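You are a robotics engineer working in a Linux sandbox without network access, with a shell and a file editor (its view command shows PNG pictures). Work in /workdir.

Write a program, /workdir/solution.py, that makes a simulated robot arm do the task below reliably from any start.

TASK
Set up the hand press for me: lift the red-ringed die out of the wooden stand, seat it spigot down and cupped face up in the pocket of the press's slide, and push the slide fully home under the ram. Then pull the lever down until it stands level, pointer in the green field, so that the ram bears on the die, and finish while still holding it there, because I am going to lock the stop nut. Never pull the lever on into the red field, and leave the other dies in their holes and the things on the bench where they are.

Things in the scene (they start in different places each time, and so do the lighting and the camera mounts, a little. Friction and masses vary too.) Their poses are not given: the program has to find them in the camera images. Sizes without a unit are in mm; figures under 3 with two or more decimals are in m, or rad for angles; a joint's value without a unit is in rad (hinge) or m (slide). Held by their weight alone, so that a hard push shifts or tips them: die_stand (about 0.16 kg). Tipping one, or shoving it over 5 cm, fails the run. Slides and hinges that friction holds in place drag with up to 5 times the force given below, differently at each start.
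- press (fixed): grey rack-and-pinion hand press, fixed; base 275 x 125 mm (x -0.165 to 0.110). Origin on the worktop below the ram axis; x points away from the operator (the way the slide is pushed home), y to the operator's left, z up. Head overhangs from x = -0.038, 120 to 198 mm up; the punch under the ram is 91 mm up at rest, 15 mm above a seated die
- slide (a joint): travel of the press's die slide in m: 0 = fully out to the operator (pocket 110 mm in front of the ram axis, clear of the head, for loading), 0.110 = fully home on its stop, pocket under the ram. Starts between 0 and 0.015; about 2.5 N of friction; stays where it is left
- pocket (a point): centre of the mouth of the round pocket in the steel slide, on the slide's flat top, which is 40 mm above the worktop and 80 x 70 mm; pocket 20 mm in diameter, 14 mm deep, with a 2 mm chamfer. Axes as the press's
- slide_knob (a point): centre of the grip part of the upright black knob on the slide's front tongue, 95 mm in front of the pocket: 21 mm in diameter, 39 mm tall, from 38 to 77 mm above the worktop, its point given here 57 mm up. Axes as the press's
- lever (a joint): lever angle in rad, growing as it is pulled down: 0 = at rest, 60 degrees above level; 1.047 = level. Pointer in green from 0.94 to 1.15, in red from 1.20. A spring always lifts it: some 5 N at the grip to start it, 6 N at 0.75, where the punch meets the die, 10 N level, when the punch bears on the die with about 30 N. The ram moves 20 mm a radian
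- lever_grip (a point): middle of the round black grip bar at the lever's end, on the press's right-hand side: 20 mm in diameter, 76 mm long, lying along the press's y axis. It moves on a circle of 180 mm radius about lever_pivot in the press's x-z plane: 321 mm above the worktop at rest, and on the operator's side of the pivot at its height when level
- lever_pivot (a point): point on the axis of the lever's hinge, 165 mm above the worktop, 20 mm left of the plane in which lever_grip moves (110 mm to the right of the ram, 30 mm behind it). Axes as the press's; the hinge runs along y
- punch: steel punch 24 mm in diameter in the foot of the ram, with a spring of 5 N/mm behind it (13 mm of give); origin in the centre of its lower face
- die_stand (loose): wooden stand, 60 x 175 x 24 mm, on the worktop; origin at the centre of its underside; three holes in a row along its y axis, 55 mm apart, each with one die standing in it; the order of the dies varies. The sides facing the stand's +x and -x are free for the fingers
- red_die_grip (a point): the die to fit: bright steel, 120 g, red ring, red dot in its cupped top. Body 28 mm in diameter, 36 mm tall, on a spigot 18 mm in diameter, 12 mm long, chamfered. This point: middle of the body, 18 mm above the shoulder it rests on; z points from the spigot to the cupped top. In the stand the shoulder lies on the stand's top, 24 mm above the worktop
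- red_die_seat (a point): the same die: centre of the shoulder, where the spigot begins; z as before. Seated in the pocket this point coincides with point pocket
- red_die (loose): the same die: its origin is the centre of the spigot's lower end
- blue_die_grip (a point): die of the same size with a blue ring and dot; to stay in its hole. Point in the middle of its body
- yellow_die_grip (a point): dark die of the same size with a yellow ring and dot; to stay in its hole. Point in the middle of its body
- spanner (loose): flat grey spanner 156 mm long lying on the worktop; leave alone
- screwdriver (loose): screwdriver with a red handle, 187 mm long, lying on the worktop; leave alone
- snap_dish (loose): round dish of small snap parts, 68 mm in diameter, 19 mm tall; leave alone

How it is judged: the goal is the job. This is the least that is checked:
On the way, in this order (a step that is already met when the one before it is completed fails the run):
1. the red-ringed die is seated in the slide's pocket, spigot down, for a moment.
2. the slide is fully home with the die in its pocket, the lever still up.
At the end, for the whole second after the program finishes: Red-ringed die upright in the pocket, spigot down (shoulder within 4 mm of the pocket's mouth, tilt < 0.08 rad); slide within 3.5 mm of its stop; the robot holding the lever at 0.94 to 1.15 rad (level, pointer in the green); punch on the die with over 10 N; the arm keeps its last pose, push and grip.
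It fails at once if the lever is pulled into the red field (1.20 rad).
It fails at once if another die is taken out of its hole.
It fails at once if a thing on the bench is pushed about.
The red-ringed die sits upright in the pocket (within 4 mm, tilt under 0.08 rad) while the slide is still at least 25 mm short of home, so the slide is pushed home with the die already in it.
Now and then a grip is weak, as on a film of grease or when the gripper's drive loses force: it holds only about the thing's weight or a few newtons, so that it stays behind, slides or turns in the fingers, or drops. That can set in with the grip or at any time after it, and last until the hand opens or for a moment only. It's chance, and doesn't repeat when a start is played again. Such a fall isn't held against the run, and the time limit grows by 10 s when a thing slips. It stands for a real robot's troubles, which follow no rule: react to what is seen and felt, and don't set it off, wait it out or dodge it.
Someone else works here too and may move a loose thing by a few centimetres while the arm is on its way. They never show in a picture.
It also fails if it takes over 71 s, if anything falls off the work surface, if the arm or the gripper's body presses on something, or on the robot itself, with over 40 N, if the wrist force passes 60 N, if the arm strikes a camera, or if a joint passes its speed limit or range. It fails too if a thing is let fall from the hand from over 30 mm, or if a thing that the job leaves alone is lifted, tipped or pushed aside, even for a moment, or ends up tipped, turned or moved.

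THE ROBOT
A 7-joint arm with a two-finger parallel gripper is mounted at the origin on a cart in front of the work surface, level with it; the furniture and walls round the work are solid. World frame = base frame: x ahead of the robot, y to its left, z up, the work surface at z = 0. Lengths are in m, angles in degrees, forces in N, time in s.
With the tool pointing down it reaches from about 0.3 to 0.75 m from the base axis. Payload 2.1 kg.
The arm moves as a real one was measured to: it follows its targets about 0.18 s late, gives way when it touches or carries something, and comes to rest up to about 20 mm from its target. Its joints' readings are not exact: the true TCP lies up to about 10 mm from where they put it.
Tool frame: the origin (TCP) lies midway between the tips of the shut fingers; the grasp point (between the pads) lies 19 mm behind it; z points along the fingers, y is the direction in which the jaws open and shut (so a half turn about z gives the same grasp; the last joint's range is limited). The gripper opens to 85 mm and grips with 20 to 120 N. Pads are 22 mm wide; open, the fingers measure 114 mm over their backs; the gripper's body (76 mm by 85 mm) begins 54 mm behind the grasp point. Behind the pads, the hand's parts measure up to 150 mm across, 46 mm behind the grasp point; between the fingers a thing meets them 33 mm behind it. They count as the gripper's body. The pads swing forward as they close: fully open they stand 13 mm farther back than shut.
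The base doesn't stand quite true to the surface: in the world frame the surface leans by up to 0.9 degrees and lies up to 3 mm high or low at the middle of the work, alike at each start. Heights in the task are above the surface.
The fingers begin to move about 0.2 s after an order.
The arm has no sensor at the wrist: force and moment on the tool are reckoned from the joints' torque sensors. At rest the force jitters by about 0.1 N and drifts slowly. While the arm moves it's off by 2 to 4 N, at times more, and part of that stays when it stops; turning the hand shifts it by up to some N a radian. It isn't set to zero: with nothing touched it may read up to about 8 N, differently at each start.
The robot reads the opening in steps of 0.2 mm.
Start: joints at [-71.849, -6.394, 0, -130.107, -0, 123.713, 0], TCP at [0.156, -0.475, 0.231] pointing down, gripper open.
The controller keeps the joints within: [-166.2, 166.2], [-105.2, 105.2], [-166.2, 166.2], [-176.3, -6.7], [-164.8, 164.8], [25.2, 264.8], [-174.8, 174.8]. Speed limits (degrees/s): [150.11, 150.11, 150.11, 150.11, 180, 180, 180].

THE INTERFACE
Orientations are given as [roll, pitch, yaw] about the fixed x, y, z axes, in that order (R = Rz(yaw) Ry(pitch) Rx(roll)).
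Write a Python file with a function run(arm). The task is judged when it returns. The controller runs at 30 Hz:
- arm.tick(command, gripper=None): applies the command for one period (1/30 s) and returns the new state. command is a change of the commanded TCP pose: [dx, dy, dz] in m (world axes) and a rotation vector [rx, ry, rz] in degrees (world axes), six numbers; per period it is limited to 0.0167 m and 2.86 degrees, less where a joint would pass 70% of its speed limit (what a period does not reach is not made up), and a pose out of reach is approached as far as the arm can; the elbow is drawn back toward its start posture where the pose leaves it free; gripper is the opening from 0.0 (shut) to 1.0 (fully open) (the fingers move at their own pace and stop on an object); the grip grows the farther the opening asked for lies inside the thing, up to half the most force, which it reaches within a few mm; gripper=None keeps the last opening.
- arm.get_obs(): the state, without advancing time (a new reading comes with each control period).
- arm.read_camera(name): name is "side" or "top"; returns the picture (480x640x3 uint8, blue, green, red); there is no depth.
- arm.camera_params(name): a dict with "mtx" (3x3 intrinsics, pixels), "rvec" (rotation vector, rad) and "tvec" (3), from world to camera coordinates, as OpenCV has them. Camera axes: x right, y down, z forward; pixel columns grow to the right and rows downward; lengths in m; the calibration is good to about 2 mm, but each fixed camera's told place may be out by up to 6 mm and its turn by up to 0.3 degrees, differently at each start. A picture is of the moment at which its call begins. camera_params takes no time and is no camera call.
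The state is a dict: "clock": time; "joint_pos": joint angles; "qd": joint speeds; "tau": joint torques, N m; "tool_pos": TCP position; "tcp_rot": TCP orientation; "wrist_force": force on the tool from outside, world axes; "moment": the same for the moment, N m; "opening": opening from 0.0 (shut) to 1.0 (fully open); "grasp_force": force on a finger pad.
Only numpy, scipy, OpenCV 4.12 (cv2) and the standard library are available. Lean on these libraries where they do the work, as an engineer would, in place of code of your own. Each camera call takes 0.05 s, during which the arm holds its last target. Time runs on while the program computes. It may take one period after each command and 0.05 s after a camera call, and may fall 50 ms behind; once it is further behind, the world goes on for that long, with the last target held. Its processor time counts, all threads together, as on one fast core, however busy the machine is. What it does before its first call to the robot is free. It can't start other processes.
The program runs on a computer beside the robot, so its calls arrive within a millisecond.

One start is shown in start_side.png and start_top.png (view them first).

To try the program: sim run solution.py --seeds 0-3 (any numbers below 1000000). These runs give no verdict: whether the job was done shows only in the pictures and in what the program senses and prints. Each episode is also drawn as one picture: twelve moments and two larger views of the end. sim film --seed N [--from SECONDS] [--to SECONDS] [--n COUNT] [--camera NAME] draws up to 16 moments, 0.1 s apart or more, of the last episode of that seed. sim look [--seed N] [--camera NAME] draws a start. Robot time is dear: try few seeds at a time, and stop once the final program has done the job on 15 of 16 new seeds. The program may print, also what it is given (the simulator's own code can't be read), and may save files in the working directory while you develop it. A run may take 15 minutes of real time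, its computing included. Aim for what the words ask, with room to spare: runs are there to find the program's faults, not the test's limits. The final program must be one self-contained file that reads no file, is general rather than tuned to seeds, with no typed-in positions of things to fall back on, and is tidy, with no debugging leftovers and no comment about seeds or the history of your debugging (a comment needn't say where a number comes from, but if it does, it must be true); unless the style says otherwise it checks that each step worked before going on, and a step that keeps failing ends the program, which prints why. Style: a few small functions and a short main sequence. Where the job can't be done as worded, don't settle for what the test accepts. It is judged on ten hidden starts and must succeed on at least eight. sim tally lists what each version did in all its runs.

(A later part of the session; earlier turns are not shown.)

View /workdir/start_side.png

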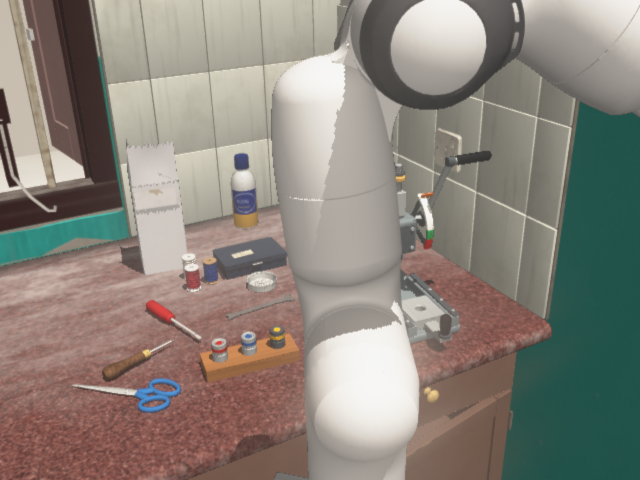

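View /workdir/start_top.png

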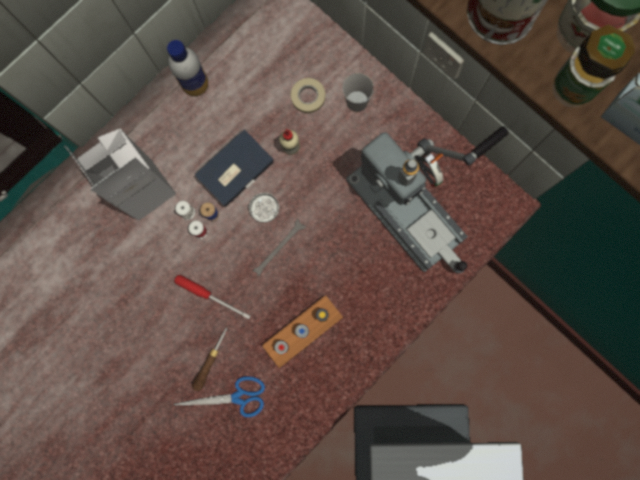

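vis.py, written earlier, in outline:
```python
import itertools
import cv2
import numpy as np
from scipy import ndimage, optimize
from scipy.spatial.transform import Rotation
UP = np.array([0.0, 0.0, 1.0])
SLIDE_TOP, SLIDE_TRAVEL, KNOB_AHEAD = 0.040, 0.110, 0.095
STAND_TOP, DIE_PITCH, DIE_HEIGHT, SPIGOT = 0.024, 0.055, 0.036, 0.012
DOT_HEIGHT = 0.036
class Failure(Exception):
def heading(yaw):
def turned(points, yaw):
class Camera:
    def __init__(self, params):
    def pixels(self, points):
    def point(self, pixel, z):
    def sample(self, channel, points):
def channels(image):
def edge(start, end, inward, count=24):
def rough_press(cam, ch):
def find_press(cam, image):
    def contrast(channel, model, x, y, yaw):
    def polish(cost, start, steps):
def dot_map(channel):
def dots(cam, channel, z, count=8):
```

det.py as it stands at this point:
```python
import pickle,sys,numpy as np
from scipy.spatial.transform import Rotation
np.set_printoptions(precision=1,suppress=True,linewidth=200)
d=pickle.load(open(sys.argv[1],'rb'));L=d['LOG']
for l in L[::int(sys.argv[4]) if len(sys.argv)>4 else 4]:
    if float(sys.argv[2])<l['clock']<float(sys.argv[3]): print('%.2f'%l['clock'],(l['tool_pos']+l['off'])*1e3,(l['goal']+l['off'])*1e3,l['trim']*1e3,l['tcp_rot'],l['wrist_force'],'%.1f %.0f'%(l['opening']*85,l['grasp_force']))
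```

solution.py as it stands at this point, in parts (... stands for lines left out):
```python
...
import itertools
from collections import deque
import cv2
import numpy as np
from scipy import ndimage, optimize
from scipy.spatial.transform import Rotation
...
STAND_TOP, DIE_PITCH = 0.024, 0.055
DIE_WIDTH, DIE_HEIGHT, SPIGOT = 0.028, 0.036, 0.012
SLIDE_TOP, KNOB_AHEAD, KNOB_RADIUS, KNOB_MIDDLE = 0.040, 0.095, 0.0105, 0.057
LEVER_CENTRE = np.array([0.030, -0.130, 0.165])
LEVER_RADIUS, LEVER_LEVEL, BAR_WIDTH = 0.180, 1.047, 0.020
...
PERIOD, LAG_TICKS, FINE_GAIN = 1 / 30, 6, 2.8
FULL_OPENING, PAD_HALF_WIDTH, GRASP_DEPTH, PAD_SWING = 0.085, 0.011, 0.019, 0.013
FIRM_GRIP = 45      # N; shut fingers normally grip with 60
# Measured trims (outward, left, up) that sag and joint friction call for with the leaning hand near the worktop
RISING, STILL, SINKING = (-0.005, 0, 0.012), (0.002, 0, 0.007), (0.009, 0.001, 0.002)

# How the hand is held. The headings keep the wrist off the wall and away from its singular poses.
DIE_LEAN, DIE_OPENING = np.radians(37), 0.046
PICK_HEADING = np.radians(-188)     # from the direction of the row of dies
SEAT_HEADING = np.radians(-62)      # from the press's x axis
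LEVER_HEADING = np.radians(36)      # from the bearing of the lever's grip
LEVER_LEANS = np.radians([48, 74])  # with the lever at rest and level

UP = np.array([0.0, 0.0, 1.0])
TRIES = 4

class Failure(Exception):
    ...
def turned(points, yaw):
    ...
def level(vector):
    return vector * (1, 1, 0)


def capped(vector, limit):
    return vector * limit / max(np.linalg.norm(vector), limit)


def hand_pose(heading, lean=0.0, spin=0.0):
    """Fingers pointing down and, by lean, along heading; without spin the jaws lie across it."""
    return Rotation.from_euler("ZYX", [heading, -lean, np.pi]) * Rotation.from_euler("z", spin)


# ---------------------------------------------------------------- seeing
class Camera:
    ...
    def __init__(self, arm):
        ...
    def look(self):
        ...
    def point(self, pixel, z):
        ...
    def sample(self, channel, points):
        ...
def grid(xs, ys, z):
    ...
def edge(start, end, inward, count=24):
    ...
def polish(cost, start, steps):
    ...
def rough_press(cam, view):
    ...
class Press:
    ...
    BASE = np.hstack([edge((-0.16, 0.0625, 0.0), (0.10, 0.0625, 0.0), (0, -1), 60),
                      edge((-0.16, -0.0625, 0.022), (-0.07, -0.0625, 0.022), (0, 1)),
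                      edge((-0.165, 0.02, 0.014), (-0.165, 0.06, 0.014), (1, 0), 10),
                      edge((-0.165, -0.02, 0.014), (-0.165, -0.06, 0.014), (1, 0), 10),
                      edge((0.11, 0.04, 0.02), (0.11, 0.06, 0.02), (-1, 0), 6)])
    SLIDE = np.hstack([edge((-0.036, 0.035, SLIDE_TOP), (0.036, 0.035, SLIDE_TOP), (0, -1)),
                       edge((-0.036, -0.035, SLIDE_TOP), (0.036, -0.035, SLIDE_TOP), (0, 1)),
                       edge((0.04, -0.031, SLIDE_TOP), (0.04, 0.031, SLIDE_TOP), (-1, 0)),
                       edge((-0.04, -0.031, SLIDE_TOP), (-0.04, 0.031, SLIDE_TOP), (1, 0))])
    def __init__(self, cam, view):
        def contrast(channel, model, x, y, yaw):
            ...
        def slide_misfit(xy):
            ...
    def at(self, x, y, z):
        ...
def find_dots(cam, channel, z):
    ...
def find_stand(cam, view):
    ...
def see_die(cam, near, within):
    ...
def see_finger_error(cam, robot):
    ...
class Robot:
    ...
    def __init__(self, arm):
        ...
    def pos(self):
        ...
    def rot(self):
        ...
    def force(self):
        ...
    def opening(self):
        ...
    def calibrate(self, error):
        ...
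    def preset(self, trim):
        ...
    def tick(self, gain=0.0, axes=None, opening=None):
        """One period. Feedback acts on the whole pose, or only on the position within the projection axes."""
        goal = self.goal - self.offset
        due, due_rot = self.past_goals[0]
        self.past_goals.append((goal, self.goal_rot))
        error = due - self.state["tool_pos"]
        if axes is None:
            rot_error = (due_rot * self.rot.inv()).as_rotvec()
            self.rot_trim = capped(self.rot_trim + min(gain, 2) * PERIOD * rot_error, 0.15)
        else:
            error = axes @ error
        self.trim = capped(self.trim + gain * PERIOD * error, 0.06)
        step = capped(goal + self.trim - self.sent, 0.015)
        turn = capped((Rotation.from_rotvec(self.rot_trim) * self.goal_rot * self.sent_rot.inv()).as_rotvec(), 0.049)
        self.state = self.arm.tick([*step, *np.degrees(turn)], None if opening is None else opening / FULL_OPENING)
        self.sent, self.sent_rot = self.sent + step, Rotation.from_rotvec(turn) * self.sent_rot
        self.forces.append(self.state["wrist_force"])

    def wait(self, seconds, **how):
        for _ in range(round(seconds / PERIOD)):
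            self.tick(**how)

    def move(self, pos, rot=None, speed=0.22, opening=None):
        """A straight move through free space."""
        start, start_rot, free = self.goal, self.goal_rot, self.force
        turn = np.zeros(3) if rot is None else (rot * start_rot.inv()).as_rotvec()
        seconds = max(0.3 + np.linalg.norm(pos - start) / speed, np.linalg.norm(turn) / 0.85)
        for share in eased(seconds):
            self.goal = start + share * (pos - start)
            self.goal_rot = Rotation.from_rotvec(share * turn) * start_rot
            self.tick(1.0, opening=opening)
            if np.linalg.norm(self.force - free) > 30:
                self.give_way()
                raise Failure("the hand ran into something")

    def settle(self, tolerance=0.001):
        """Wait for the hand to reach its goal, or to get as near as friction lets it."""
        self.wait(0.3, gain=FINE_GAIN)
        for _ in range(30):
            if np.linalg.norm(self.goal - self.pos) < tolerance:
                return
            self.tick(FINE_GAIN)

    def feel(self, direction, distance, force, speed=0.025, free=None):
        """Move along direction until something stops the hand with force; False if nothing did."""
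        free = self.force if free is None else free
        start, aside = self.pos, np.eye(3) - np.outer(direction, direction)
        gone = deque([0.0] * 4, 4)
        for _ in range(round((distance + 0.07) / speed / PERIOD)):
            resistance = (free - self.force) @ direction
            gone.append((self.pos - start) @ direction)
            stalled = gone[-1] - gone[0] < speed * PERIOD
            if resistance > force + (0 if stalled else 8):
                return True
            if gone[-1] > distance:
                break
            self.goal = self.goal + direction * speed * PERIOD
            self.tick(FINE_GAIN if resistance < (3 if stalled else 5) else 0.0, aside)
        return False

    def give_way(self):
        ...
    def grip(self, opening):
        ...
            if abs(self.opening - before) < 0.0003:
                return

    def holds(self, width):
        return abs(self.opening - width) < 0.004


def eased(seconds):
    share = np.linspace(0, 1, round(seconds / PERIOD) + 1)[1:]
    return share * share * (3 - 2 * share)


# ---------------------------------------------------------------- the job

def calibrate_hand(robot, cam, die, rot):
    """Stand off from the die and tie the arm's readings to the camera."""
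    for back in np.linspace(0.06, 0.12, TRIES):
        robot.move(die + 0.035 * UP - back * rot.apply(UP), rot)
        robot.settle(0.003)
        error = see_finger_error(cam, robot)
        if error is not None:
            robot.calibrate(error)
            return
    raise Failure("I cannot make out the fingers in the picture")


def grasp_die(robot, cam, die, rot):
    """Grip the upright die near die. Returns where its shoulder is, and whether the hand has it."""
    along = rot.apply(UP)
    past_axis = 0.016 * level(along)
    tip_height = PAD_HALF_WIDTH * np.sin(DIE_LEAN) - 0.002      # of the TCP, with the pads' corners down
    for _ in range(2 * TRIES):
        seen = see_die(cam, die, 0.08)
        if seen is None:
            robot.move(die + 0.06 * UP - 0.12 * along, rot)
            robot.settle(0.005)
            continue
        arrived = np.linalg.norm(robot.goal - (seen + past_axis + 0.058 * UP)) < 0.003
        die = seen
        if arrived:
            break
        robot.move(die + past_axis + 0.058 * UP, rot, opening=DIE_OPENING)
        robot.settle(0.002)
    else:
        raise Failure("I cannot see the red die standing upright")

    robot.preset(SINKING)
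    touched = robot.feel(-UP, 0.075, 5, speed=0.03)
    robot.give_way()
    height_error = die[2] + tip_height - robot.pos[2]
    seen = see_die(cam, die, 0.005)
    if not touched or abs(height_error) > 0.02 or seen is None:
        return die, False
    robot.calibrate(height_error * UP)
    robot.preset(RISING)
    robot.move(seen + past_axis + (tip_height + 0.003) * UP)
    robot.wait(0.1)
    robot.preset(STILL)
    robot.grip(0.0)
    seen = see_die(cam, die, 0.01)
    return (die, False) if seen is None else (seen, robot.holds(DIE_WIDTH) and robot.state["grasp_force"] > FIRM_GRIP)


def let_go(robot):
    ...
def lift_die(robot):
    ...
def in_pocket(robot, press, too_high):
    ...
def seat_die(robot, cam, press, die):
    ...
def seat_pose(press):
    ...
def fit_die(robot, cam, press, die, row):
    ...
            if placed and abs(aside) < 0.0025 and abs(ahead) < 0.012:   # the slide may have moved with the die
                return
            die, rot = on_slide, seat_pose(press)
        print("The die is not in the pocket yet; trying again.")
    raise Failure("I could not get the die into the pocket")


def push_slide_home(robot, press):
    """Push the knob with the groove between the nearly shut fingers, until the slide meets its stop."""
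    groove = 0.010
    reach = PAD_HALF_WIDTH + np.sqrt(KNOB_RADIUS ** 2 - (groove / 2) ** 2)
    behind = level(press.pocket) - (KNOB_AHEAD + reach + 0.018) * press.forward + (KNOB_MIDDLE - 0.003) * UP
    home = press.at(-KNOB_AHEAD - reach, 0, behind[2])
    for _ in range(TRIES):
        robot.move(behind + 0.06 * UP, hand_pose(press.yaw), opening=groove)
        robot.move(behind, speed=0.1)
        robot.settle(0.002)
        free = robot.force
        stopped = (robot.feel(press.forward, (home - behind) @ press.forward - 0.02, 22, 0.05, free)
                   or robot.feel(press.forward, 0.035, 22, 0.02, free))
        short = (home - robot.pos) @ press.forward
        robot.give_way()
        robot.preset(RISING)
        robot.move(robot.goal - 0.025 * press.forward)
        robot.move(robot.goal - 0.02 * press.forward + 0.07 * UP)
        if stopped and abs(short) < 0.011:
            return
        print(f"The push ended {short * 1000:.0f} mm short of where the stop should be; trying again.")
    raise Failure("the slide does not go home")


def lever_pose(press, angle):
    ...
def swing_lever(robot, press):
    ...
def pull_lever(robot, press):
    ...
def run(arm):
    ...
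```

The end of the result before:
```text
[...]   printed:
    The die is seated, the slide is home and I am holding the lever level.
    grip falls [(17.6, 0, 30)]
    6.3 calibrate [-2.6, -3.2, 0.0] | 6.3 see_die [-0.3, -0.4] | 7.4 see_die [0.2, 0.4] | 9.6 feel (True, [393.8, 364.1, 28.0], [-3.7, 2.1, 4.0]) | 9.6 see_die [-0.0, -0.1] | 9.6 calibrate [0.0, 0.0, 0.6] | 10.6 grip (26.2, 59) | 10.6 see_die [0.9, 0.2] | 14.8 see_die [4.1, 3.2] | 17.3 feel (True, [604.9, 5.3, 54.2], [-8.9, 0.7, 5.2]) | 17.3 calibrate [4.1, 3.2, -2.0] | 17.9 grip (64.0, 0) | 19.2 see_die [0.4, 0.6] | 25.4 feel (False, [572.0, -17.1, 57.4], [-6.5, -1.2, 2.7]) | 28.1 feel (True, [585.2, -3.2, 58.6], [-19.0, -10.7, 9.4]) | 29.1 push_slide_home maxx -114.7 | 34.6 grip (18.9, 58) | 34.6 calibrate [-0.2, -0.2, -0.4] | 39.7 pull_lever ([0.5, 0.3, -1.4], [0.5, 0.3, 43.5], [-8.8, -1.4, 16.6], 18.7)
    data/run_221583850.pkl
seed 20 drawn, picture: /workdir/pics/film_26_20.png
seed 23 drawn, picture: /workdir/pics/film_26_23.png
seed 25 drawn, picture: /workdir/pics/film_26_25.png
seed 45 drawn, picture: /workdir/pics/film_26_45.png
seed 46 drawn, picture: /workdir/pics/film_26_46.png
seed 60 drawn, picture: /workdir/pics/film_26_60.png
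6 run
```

```bash
cd /workdir; cat > lev.py <<'E'
import pickle,sys,cv2,numpy as np
from vis import Camera,turned
T=[]
for fn in sys.argv[1:]:
    d=pickle.load(open(fn,'rb'));e=[e for e in d['EV'] if not isinstance(e,str)]
    if not e: continue
    _,o,yaw,_=e[0];cs=Camera(d['side']);ct=Camera(d['top'])
    hub=lambda a:o+turned((.03-.18*np.cos(1.047-a),-.08,.165+.18*np.sin(1.047-a)),yaw)
    col=[]
    for cam,im,angs in((cs,d['side0'],[0]),(cs,d['end'][1],[.94,1.047,1.15]),(ct,d['end'][0],[1.047])):
        c=cam.pixels(hub(np.mean(angs))).round().astype(int)+([0,0] if cam is cs else [-15,-10]);r=32 if cam is cs else 48;k=320/2/r
        z=cv2.resize(im[c[1]-r:c[1]+r,c[0]-r:c[0]+r],(320,320),interpolation=cv2.INTER_CUBIC);z=(255*(z/255.)**.6).astype('u1')
        for a in angs: cv2.drawMarker(z,tuple(((cam.pixels(hub(a))-c+r+.5)*k).astype(int)),(0,255,0),0,12)
        col.append(z)
    T.append(np.vstack(col))
cv2.imwrite('data/z.png',np.hstack(T))
E
python3 lev.py $(ls -t data/run_* | head -6)
```

View /workdir/data/z.png

View /workdir/pics/film_26_60.png

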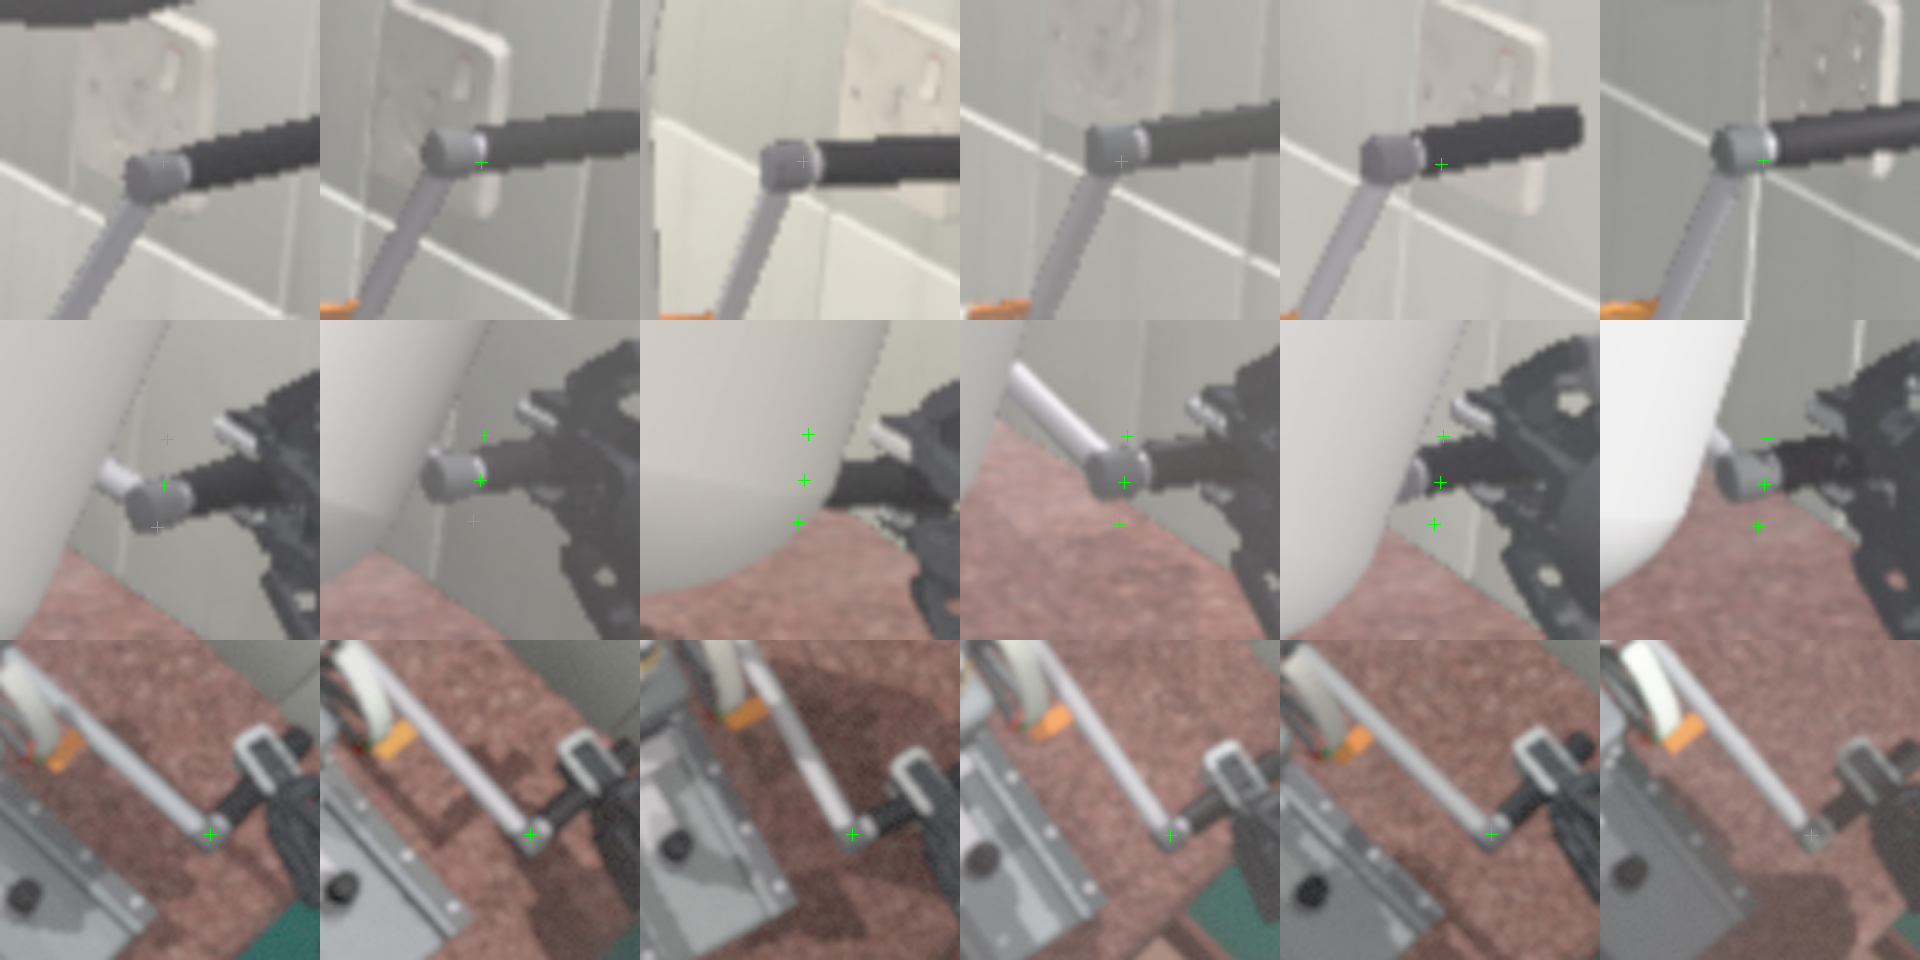

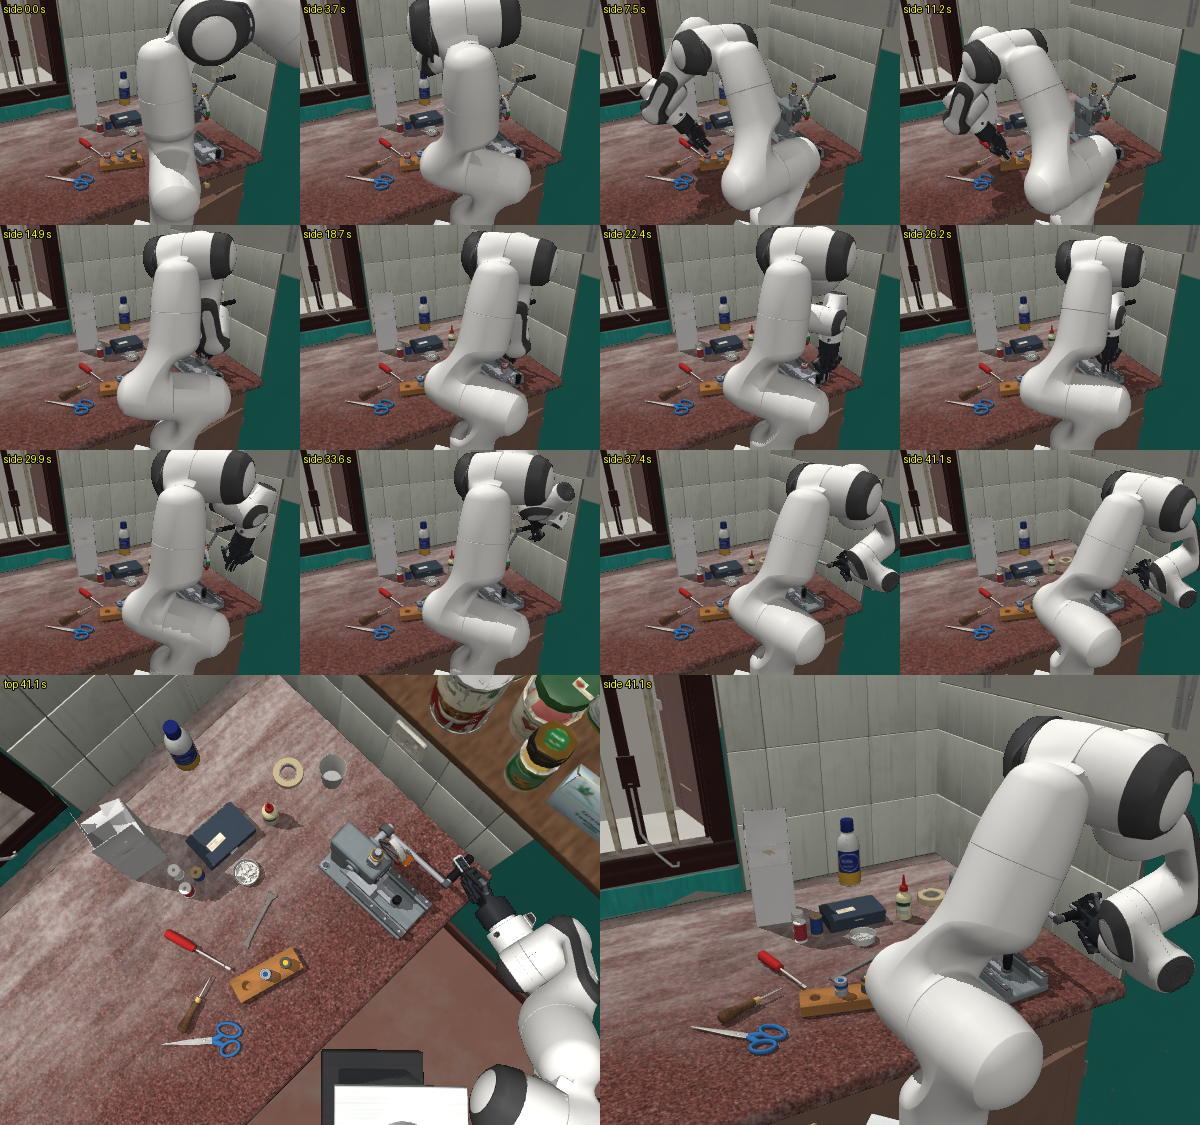

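```bash
cd /workdir; python3 - <<'E'
s=open('solution.py').read()
def rep(a,b):
    global s
    assert a in s,a
    s=s.replace(a,b)
def between(a,b,new):
    global s
    i=s.index(a);j=s.index(b,i);s=s[:i]+new+s[j:]
rep('''    def move(self, pos, rot=None, speed=0.22, opening=None):
        """A straight move through free space."""''','''    def move(self, pos, rot=None, speed=0.22, opening=None, so_long_as=lambda: True):
        """A straight move through free space. False if it was broken off."""''')
rep('''                raise Failure("the hand ran into something")
''','''                raise Failure("the hand ran into something")
            if not so_long_as():
                return False
        return True
''')
rep("def settle(self, tolerance=0.001)","def settle(self, tolerance)")
rep('''        return abs(self.opening - width) < 0.004
''','''        return abs(self.opening - width) < 0.004

    def grips_firmly(self):
        return self.state["grasp_force"] > FIRM_GRIP
''')
rep('''def eased(seconds):
    share = np.linspace(0, 1, round(seconds / PERIOD) + 1)[1:]
    return share * share * (3 - 2 * share)


''','')
rep('''def hand_pose(''','''def eased(seconds):
    """From 0 to 1, one value a period, with a soft start and end."""
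    share = np.linspace(0, 1, round(seconds / PERIOD) + 1)[1:]
    return share * share * (3 - 2 * share)


def hand_pose(''')
between('def grasp_die','def push_slide_home','''def over_die(die, rot, height):
    """The TCP at height above the die's shoulder, placed so that the leaning pads lie across its axis."""
    return die + 0.016 * level(rot.apply(UP)) + height * UP


def hover_over_die(robot, cam, die, rot):
    """Follow the die, which may have been moved, until the hand stands above it. Returns its shoulder."""
    for _ in range(2 * TRIES):
        seen = see_die(cam, die, 0.08)
        if seen is None:
            robot.move(die + 0.06 * UP - 0.12 * rot.apply(UP), rot)
        elif np.linalg.norm(robot.goal - over_die(seen, rot, 0.058)) < 0.003:
            return seen
        else:
            die = seen
            robot.move(over_die(die, rot, 0.058), rot, opening=DIE_OPENING)
        robot.settle(0.002)
    raise Failure("I cannot see the red die standing upright")


def grasp_die(robot, cam, die, rot):
    """Touch down beside the die, rise a little and grip it. Returns its shoulder, or None if that failed."""
    robot.preset(SINKING)
    touched = robot.feel(-UP, 0.075, 5, speed=0.03)
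    robot.give_way()
    height_error = die[2] + TOUCH_HEIGHT - robot.pos[2]
    seen = see_die(cam, die, 0.005)
    if not touched or abs(height_error) > 0.02 or seen is None:
        return None
    robot.calibrate(height_error * UP)
    robot.preset(RISING)
    robot.move(over_die(seen, rot, TOUCH_HEIGHT + 0.003))
    robot.wait(0.1)
    robot.preset(STILL)
    robot.grip(0.0)
    return see_die(cam, die, 0.01) if robot.holds(DIE_WIDTH) and robot.grips_firmly() else None


def lift_die(robot):
    """Draw the die out and above its neighbours; if the grip gives on the way, set it down and return False."""
    start = robot.pos[2]
    robot.preset(RISING)
    if robot.move(robot.goal + 0.07 * UP, speed=0.09, so_long_as=robot.grips_firmly):
        return robot.holds(DIE_WIDTH)
    robot.give_way()
    robot.preset(SINKING)
    robot.feel(-UP, robot.pos[2] - start + 0.003, 5, speed=0.04)
    return False


def caught_sideways(robot, press):
    """Whether the die, pressed down, is held by the pocket against a push across the slide."""
    goal = robot.goal
    caught = robot.feel(turned((0, 1, 0), press.yaw), 0.005, 9, speed=0.03)
    robot.goal = goal
    robot.wait(0.4)
    return caught


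def seat_pose(press):
    return hand_pose(press.yaw + SEAT_HEADING, DIE_LEAN, np.pi)


def seat_die(robot, cam, press, in_hand):
    """Carry the die, its shoulder at in_hand in the tool's frame, into the pocket. False if it was lost."""
    rot = seat_pose(press)
    seated = press.pocket - rot.apply(in_hand)
    robot.move(seated + 0.055 * UP, rot, speed=0.18)
    for shift in [(0, 0), (0, 0), (1, 0), (-1, 0), (0, 1), (0, -1), (2, 0), (-2, 0)]:
        robot.wait(0.4, gain=1.0)
        if not robot.holds(DIE_WIDTH):
            return False
        reckoned = robot.pos + robot.rot.apply(in_hand)
        seen = see_die(cam, reckoned, 0.025)
        error = np.zeros(3) if seen is None else seen - reckoned
        aim = seated - error + 0.0035 * turned((*shift, 0), press.yaw + SEAT_HEADING)
        robot.goal = level(aim) + robot.goal[2] * UP
        robot.preset(SINKING)
        robot.feel(-UP, robot.pos[2] - seated[2] + 0.015, 8)
        if not robot.holds(DIE_WIDTH):
            return False
        if not robot.grips_firmly():    # nothing can be felt through a weak grip: the camera must tell
            return True
        too_high = robot.pos[2] - seated[2]
        if too_high < 0.4 * SPIGOT or caught_sideways(robot, press):    # it may have slid in the fingers
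            robot.calibrate(capped(error, 0.006) - np.clip(too_high, -0.004, 0.004) * UP)
            return True
        robot.give_way()
        robot.preset(RISING)
        robot.move(robot.goal + 0.03 * UP, speed=0.1)
    raise Failure("the die does not go into the pocket")


def let_go(robot):
    robot.give_way()
    robot.preset(STILL)
    robot.grip(0.064)
    robot.preset(RISING)
    robot.move(robot.goal + 0.03 * UP - 0.03 * robot.goal_rot.apply(UP), speed=0.1)
    robot.wait(0.3, gain=1.0)


def fit_die(robot, cam, press, die, row):
    """Move the red die from the stand to the pocket, and see that it stands there once let go."""
    rot = hand_pose(row + PICK_HEADING, DIE_LEAN, np.pi)
    robot.move(press.at(-0.2, 0.07, 0.27), hand_pose(press.yaw), speed=0.28)
    calibrate_hand(robot, cam, die, rot)
    for _ in range(TRIES):
        die = hover_over_die(robot, cam, die, rot)
        gripped, placed = grasp_die(robot, cam, die, rot), False
        if gripped is not None:
            in_hand = robot.rot.inv().apply(gripped - robot.pos)
            placed = lift_die(robot) and seat_die(robot, cam, press, in_hand)
        let_go(robot)
        on_slide = see_die(cam, press.pocket, 0.03)
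        if on_slide is not None:
            if placed and np.linalg.norm(on_slide - press.pocket) < 0.006:  # so near, it can't stand on the rim
                return
            die, rot = on_slide, seat_pose(press)
        print("The die is not in the pocket yet; trying again.")
    raise Failure("I could not get the die into the pocket")


''')
rep("DIE_LEAN, DIE_OPENING = np.radians(37), 0.046\n","DIE_LEAN, DIE_OPENING = np.radians(37), 0.046\nTOUCH_HEIGHT = PAD_HALF_WIDTH * np.sin(DIE_LEAN) - 0.002    # of the TCP when the pads' corners touch down\n")
open('solution.py','w').write(s)
E
cat > inj1.py <<'E'

# wrong first estimate of the die (as if the stand was moved) and of its height in the hand (as if it slid)
_fs=find_stand
def find_stand(c,v):
    d,r=_fs(c,v);return d+(0.025,-0.03,0),r+.2
_sd=seat_die
def seat_die(robot,cam,press,in_hand): return _sd(robot,cam,press,in_hand+robot.rot.inv().apply(.008*UP))
E
cat > inj2.py <<'E'

# pocket misjudged by 4.5 mm
_pi=Press.__init__
def pi(s,c,v): _pi(s,c,v);s.pocket=s.pocket+turned((-.0045,0,0),s.yaw+SEAT_HEADING)
Press.__init__=pi
E
cat solution.py inj1.py tail.py > dbg.py; sim run dbg.py --seeds 16;cat solution.py inj2.py tail.py > dbg.py; sim run dbg.py --seeds 17
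```

```text
seed 16: ran (20.7 s)
  peaks (forces smoothed over 0.04 s; joint_speed as a share of its limit): {'wrist_N': 40.57, 'joint_speed': 0.67}
  printed:
    Stopped: the hand ran into something.
    grip falls []
    5.9 calibrate [-11.5, -7.8, 0.0] | 6.0 see_die [-25.0, 30.0] | 7.5 see_die [-0.0, -0.0] | 9.7 feel (True, [361.0, 358.1, 27.5], [-0.6, 2.7, 5.9]) | 9.7 see_die [0.0, 0.0] | 9.7 calibrate [0.0, 0.0, 1.1] | 10.6 grip (26.2, 59) | 10.7 see_die [1.4, 0.4] | 14.7 see_die [1.8, 3.3] | 16.7 feel (True, [601.4, 46.0, 67.4], [-2.5, 2.3, 7.4]) | 18.6 feel (False, [603.7, 53.8, 67.9], [1.4, -5.6, 36.7])
    data/run_221806113.pkl
seed 16 drawn, picture: /workdir/pics/film_27_16.png
1 run
seed 17: ran (39.8 s, 0.05 s of it while the program computed)
  peaks (forces smoothed over 0.04 s; joint_speed as a share of its limit): {'wrist_N': 25.63, 'joint_speed': 0.28}
  printed:
    The die is seated, the slide is home and I am holding the lever level.
    grip falls [(16.2, 0, 30)]
    5.7 calibrate [-13.6, 1.8, 0.0] | 5.8 see_die [-0.0, 0.0] | 6.8 see_die [0.0, -0.0] | 9.1 feel (True, [436.5, 242.9, 28.6], [1.9, -3.2, 6.3]) | 9.2 see_die [0.6, 0.1] | 9.2 calibrate [0.0, 0.0, 0.0] | 10.1 grip (26.2, 59) | 10.1 see_die [0.6, -0.2] | 13.4 see_die [2.2, 1.3] | 15.9 feel (True, [602.7, 30.4, 54.7], [1.3, -3.4, 7.4]) | 15.9 calibrate [2.2, 1.3, -2.1] | 16.6 grip (64.0, 0) | 17.8 see_die [2.7, -1.9] | 24.6 feel (False, [572.1, 22.6, 55.4], [-4.9, -5.5, 3.3]) | 26.9 feel (True, [585.7, 32.0, 56.6], [-18.2, -13.9, 9.0]) | 28.0 push_slide_home maxx -116.3 | 33.3 grip (18.9, 58) | 33.3 calibrate [0.7, 0.5, 1.0] | 38.4 pull_lever ([0.0, 1.0, -1.1], [0.0, 1.0, 41.0], [-8.1, 0.1, 15.5], 18.7)
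    data/run_221998470.pkl
seed 17 drawn, picture: /workdir/pics/film_28_17.png
1 run
```

```bash
cd /workdir; python3 det.py data/run_221806113.pkl 15.8 19.6 3; python3 det.py data/run_221998470.pkl 14.8 16.2 3
```

```text
15.83 [595.6  45.1  72.9] [595.6  44.8  70.1] [9.6 2.5 2. ] [-178.4   36.5  154.5] [-0.1  4.6  0.4] 26.2 59
15.93 [595.5  44.8  70.5] [595.6  44.8  67.6] [9.6 2.4 2. ] [-178.4   36.5  154.5] [0.2 2.  0.6] 26.2 59
16.03 [595.5  44.7  68. ] [595.6  44.8  65.1] [9.7 2.5 2. ] [-178.4   36.5  154.5] [-0.7  2.1  0.4] 26.2 59
16.13 [596.1  44.8  67.2] [595.6  44.8  62.6] [9.7 2.5 2. ] [-178.5   36.6  154.5] [0.2 3.7 3.4] 26.2 59
16.23 [597.3  45.1  67.5] [595.6  44.8  60.1] [9.7 2.5 2. ] [-178.8   36.8  154.4] [-0.9  3.   3.7] 26.2 59
16.33 [598.3  45.3  67.5] [595.6  44.8  57.6] [9.7 2.5 2. ] [-178.9   36.9  154.4] [-1.2  2.8  3.6] 26.2 59
16.43 [599.2  45.5  67.5] [595.6  44.8  55.1] [9.7 2.5 2. ] [-179.1   37.1  154.3] [-1.1  3.1  4.9] 26.2 59
16.53 [600.1  45.7  67.4] [595.6  44.8  52.6] [9.7 2.5 2. ] [-179.3   37.2  154.3] [-2.6  2.8  6.6] 26.2 60
16.63 [601.1  45.9  67.4] [595.6  44.8  50.1] [9.7 2.5 2. ] [-179.5   37.4  154.3] [-2.7  2.6  7.5] 26.2 60
16.73 [602.1  46.1  67.4] [594.5  46.5  49.3] [ 8.8  1.9 -0.7] [-179.7   37.5  154.3] [-3.2  1.8  9.3] 26.2 60
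16.83 [602.7  46.4  67.4] [592.9  49.   49.3] [ 7.3  0.9 -5.3] [-179.9   37.6  154.2] [-3.5  1.5 13. ] 26.2 60
16.93 [602.9  46.6  67.3] [591.2  51.5  49.3] [  5.7  -0.2 -10.3] [180.   38.  154.2] [-4.6  0.7 16.6] 26.2 61
17.03 [603.1  46.9  67.2] [589.5  53.9  49.3] [  4.1  -1.3 -15.3] [179.9  38.5 154.2] [-5.1  0.6 18.9] 26.2 61
17.13 [603.4  47.3  67.2] [587.8  56.4  49.3] [  2.3  -2.4 -20.4] [179.9  39.  154.2] [-5.4  0.9 21.4] 26.2 61
17.23 [603.6  47.7  67.2] [586.2  58.9  49.3] [  0.5  -3.7 -25.4] [179.8  39.6 154.2] [-5.5 -0.5 25.5] 26.2 61
17.33 [603.7  48.   67.3] [584.5  61.4  49.3] [ -1.4  -5.  -30.4] [179.7  40.2 154.2] [-6.5  0.1 27. ] 26.2 61
17.43 [604.   48.5  67.3] [582.8  63.9  49.3] [ -3.5  -6.3 -35.4] [179.6  40.8 154.1] [-5.3 -0.9 29.6] 26.2 62
17.53 [604.4  49.1  67.3] [581.2  66.4  49.3] [ -5.6  -7.8 -40.4] [179.5  41.3 154.1] [-6.  -1.7 32.6] 26.2 62
17.63 [604.8  49.7  67.4] [579.5  68.9  49.3] [ -7.9  -9.3 -45.5] [179.3  41.9 154.1] [-5.8 -1.6 33.2] 26.2 62
17.73 [605.3  50.4  67.4] [577.8  71.4  49.3] [-10.4 -11.  -50.6] [179.2  42.5 154. ] [-6.3 -1.2 35.4] 26.2 62
17.83 [605.3  50.8  67.5] [576.2  73.9  49.3] [-13.  -12.7 -55.6] [179.1  43.1 154. ] [-6.7 -2.5 38.5] 26.2 62
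17.93 [605.   51.   67.5] [574.5  76.4  49.3] [-14.6 -13.5 -56.6] [178.9  43.7 154. ] [-5.2 -3.3 39.7] 26.2 62
18.03 [604.6  51.3  67.6] [572.8  78.9  49.3] [-15.4 -13.8 -56.3] [178.9  44.3 153.9] [-3.7 -3.3 39.2] 26.2 62
18.13 [604.4  51.5  67.7] [571.1  81.4  49.3] [-15.4 -13.8 -56.3] [179.   44.6 153.8] [-1.9 -2.7 39.4] 26.2 62
18.23 [604.2  51.8  67.7] [569.5  83.9  49.3] [-15.4 -13.8 -56.3] [179.2  44.9 153.9] [-1.4 -4.6 37.1] 26.2 62
18.33 [604.1  52.   67.8] [567.8  86.3  49.3] [-15.4 -13.8 -56.3] [179.5  45.1 153.9] [ 0.2 -5.4 36.8] 26.2 62
18.43 [604.   52.3  67.8] [566.1  88.8  49.3] [-15.4 -13.8 -56.3] [179.7  45.4 154. ] [ 0.8 -5.1 36.7] 26.2 62
18.53 [603.8  53.   67.9] [564.5  91.3  49.3] [-15.4 -13.8 -56.3] [179.9  45.6 154.1] [ 1.4 -5.5 37.3] 26.2 62
18.63 [603.2  56.   67.9] [595.6  44.8  49.3] [-15.4 -13.8 -56.3] [179.8  45.7 154.2] [ 1.5 -5.2 37.7] 26.2 62
18.73 [603.7  56.   68.2] [595.6  44.8  49.3] [-15.4 -13.8 -56.3] [179.7  45.7 154.2] [-2.   4.7 33. ] 26.2 62
18.83 [604.9  53.9  68. ] [595.6  44.8  49.3] [-15.4 -13.8 -56.3] [178.6  44.6 154.3] [-2.5 10.6 31.6] 26.2 62
18.93 [607.1  47.7  67.8] [595.6  44.8  49.3] [-15.4 -13.8 -56.3] [177.5  43.7 153.7] [-3.4 11.1 33.9] 26.2 62
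19.03 [609.   43.1  67.7] [607.9  45.7  68.8] [-5.  -0.3 12. ] [177.   43.4 153.1] [-3.5  9.4 33.3] 26.2 62
19.13 [609.3  42.5  68.1] [607.9  45.7  73.4] [-5.1 -0.  12. ] [176.9  42.8 152.4] [ 0.6  5.4 19.1] 26.2 61
19.23 [608.7  42.3  68.5] [607.9  45.7  80.2] [-5.3  0.3 12. ] [178.7  40.5 152.2] [0.6 3.7 2. ] 26.2 60
14.88 [600.2  31.8  74.4] [600.4  31.8  71.8] [9.7 2.4 2. ] [-178.3   36.6  154.8] [ 3.  -0.4 -0.3] 26.2 59
14.98 [600.3  31.9  71.9] [600.4  31.8  69.3] [9.8 2.4 2. ] [-178.3   36.6  154.8] [ 3.8 -2.   1.1] 26.2 59
15.08 [600.3  32.   69.4] [600.4  31.8  66.8] [9.8 2.3 2. ] [-178.4   36.6  154.8] [ 4.5 -1.6  0.3] 26.2 59
15.18 [600.4  32.2  66.9] [600.4  31.8  64.3] [9.8 2.3 2. ] [-178.4   36.6  154.8] [ 4.8 -1.8  0.7] 26.2 59
15.28 [601.6  32.2  66.5] [600.4  31.8  61.8] [9.7 2.1 2. ] [-178.5   36.7  154.8] [ 2.6 -1.1  1.7] 26.2 59
15.38 [602.1  31.6  65.2] [600.4  31.8  59.3] [9.3 2.  2. ] [-178.6   36.8  154.8] [ 3.9 -2.9  0.4] 26.2 59
15.48 [602.1  30.2  62.8] [600.4  31.8  56.8] [8.8 2.2 2. ] [-178.6   36.8  154.7] [ 3.  -2.1 -0.1] 26.2 59
15.58 [601.8  29.9  59.5] [600.4  31.8  54.3] [8.4 2.7 2. ] [-178.6   36.7  154.7] [ 5.8 -2.6  0.4] 26.2 59
15.68 [602.   30.2  56.5] [600.4  31.8  51.8] [8.  3.2 2. ] [-178.7   36.7  154.7] [ 5.2 -4.3  0.5] 26.2 59
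15.78 [602.5  30.4  54.9] [600.4  31.8  49.3] [7.5 3.7 2. ] [-178.8   36.7  154.7] [ 3.8 -3.8  1.4] 26.2 59
15.88 [602.6  30.4  54.8] [600.4  31.8  46.8] [7.3 3.8 2. ] [-178.9   36.8  154.8] [ 1.8 -3.1  6.5] 26.2 59
15.98 [605.   31.7  52.6] [605.   31.7  52.6] [2.  0.1 7. ] [-179.    37.   154.8] [-0.9 -4.1 10. ] 26.2 60
16.08 [605.3  31.3  52.8] [605.   31.7  52.6] [2.  0.1 7. ] [-179.    37.1  154.7] [ 2.4 -2.2  3.2] 26.2 59
16.18 [605.3  31.2  52.7] [605.   31.7  52.6] [2.  0.1 7. ] [-179.2   37.   154.5] [ 2.2 -1.3  1.3] 29.9 0
```

```bash
cd /workdir; python3 - <<'E'
s=open('solution.py').read()
def rep(a,b):
    global s
    assert a in s,a
    s=s.replace(a,b)
def between(a,b,new):
    global s
    i=s.index(a);j=s.index(b,i);s=s[:i]+new+s[j:]
between('    def tick(','        step = capped','''    def tick(self, gain=0.0, except_along=np.zeros(3), opening=None):
        """One period. The trim takes up the error at the rate gain, but not in the direction except_along."""
        goal = self.goal - self.offset
        due, due_rot = self.past_goals[0]
        self.past_goals.append((goal, self.goal_rot))
        error = due - self.state["tool_pos"]
        error -= (error @ except_along) * except_along
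        rot_error = (due_rot * self.rot.inv()).as_rotvec()
        self.trim = capped(self.trim + gain * PERIOD * error, 0.03)
        self.rot_trim = capped(self.rot_trim + min(gain, 2) * PERIOD * rot_error, 0.15)
''')
rep("speed=0.025, free=None):","speed=0.025, free=None, gain=FINE_GAIN):")
rep('''        start, aside = self.pos, np.eye(3) - np.outer(direction, direction)
        gone = deque([0.0] * 4, 4)
''','''        start, gone = self.pos, deque([0.0] * 4, 4)
''')
rep("self.tick(FINE_GAIN if resistance < (3 if stalled else 5) else 0.0, aside)","self.tick(gain if resistance < (3 if stalled else 5) else 0.0, except_along=direction)")
rep("0.005, 9, speed=0.03)","0.005, 9, speed=0.03, gain=0.0)")
between('def seat_die','def let_go','''def aim_die(robot, cam, press, shoulder, dot, shift):
    """Put the goal over the pocket, shift search steps aside. Returns the readings' error, as the dot shows it."""
    reckoned = robot.pos + robot.rot.apply(dot) - DIE_HEIGHT * UP
    seen = see_die(cam, reckoned, 0.025)
    error = np.zeros(3) if seen is None else seen - reckoned
    inward = -0.001 * level(press.pocket) / np.linalg.norm(level(press.pocket))  # pressing down, the arm creeps out
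    aim = press.pocket + inward + 0.0035 * turned((*shift, 0), press.yaw + SEAT_HEADING)
    robot.goal = level(aim - error - robot.goal_rot.apply(shoulder)) + robot.goal[2] * UP
    return error


def seat_die(robot, cam, press, shoulder):
    """Carry the die, its shoulder given in the tool's frame, into the pocket. False if it was lost."""
    rot = seat_pose(press)
    axis = rot.inv().apply(UP)
    robot.move(press.pocket - rot.apply(shoulder) + 0.055 * UP, rot, speed=0.18)
    for shift in [(0, 0), (0, 0), (-1, 0), (1, 0), (0, 1), (0, -1), (-2, 0), (2, 0)]:
        robot.wait(0.4, gain=1.0)
        if not robot.holds(DIE_WIDTH):
            return False
        error = aim_die(robot, cam, press, shoulder, shoulder + DIE_HEIGHT * axis, shift)
        seated_height = SLIDE_TOP - rot.apply(shoulder)[2]
        robot.preset(SINKING)
        robot.feel(-UP, robot.pos[2] - seated_height + 0.015, 8)
        if not robot.grips_firmly():    # nothing can be felt through a weak grip: the camera must tell
            return robot.holds(DIE_WIDTH)
        too_high = robot.pos[2] - seated_height
        if too_high < 0.4 * SPIGOT or caught_sideways(robot, press):    # it may have slid in the fingers
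            robot.calibrate(capped(error, 0.006) - np.clip(too_high, -0.004, 0.004) * UP)
            return True
        shoulder = shoulder - (too_high - SPIGOT) * axis                # it stands on the rim
        robot.give_way()
        robot.preset(RISING)
        robot.move(robot.goal + 0.03 * UP, speed=0.1)
    raise Failure("the die does not go into the pocket")


''')
open('solution.py','w').write(s)
E
sed -i 's/-.0045,0,0/.005,0,0/' inj2.py
cat solution.py inj1.py tail.py > dbg.py; sim run dbg.py --seeds 16;cat solution.py inj2.py tail.py > dbg.py; sim run dbg.py --seeds 17
```

```text
seed 16: ran (41.43 s, 0.05 s of it while the program computed)
  peaks (forces smoothed over 0.04 s; joint_speed as a share of its limit): {'wrist_N': 24.85, 'joint_speed': 0.27}
  printed:
    The die is seated, the slide is home and I am holding the lever level.
    grip falls [(18.4, 0, 30)]
    6.0 calibrate [-11.5, -7.8, 0.0] | 6.0 see_die [-25.0, 30.0] | 7.5 see_die [-0.0, -0.0] | 9.7 feel (True, [361.1, 358.1, 27.4], [-1.1, 2.9, 5.7]) | 9.8 see_die [0.0, 0.0] | 9.8 calibrate [0.0, 0.0, 1.2] | 10.7 grip (26.2, 59) | 10.7 see_die [1.7, 0.5] | 14.7 see_die [1.4, 3.5] | 16.7 feel (True, [593.5, 45.7, 55.4], [-9.3, 2.6, 13.5]) | 17.8 feel (True, [593.4, 47.4, 55.8], [-4.3, -4.9, 9.6]) | 18.1 calibrate [1.4, 3.5, -4.0] | 18.8 grip (64.0, 0) | 20.0 see_die [-0.3, 0.1] | 26.9 feel (False, [560.9, 33.1, 55.4], [-6.5, -3.2, 6.6]) | 28.6 feel (True, [574.9, 42.3, 56.1], [-17.4, -8.8, 10.5]) | 29.6 push_slide_home maxx -116.0 | 34.9 grip (18.9, 58) | 34.9 calibrate [1.7, 1.1, 2.2] | 40.0 pull_lever ([0.8, 1.4, -1.5], [0.8, 1.4, 42.0], [-8.0, 1.3, 15.8], 18.7)
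    data/run_222241536.pkl
seed 16 drawn, picture: /workdir/pics/film_29_16.png
1 run
seed 17: ran (43.69 s, 0.06 s of it while the program computed)
  peaks (forces smoothed over 0.04 s; joint_speed as a share of its limit): {'wrist_N': 25.51, 'joint_speed': 0.28}
  printed:
    The die is seated, the slide is home and I am holding the lever level.
    grip falls [(20.1, 0, 30)]
    5.7 calibrate [-13.6, 1.8, 0.0] | 5.7 see_die [-0.0, -0.0] | 6.8 see_die [0.0, 0.0] | 9.1 feel (True, [436.7, 242.8, 27.9], [1.7, -3.1, 6.4]) | 9.1 see_die [0.7, 0.1] | 9.1 calibrate [0.0, 0.0, 0.7] | 10.1 grip (26.2, 59) | 10.1 see_die [0.5, -0.2] | 13.5 see_die [2.1, 1.9] | 15.8 feel (True, [613.4, 28.8, 66.7], [0.9, -2.8, 7.5]) | 16.5 feel (False, [616.1, 37.4, 66.8], [4.0, -5.5, 12.0]) | 17.9 see_die [2.7, 1.6] | 19.8 feel (True, [604.6, 28.7, 54.9], [-4.0, -1.0, 6.4]) | 19.8 calibrate [2.7, 1.6, -0.1] | 20.4 grip (64.0, 0) | 21.7 see_die [-5.4, 2.4] | 28.4 feel (False, [576.2, 15.8, 55.1], [-5.9, -5.0, 2.9]) | 30.8 feel (True, [590.9, 25.9, 55.9], [-19.8, -13.8, 8.6]) | 31.8 push_slide_home maxx -115.3 | 37.1 grip (18.9, 58) | 37.1 calibrate [-0.6, -0.4, -0.8] | 42.2 pull_lever ([-0.0, 1.1, -1.2], [-0.0, 1.1, 40.4], [-8.8, 1.7, 14.5], 18.7)
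    data/run_222450489.pkl
seed 17 drawn, picture: /workdir/pics/film_30_17.png
1 run
```

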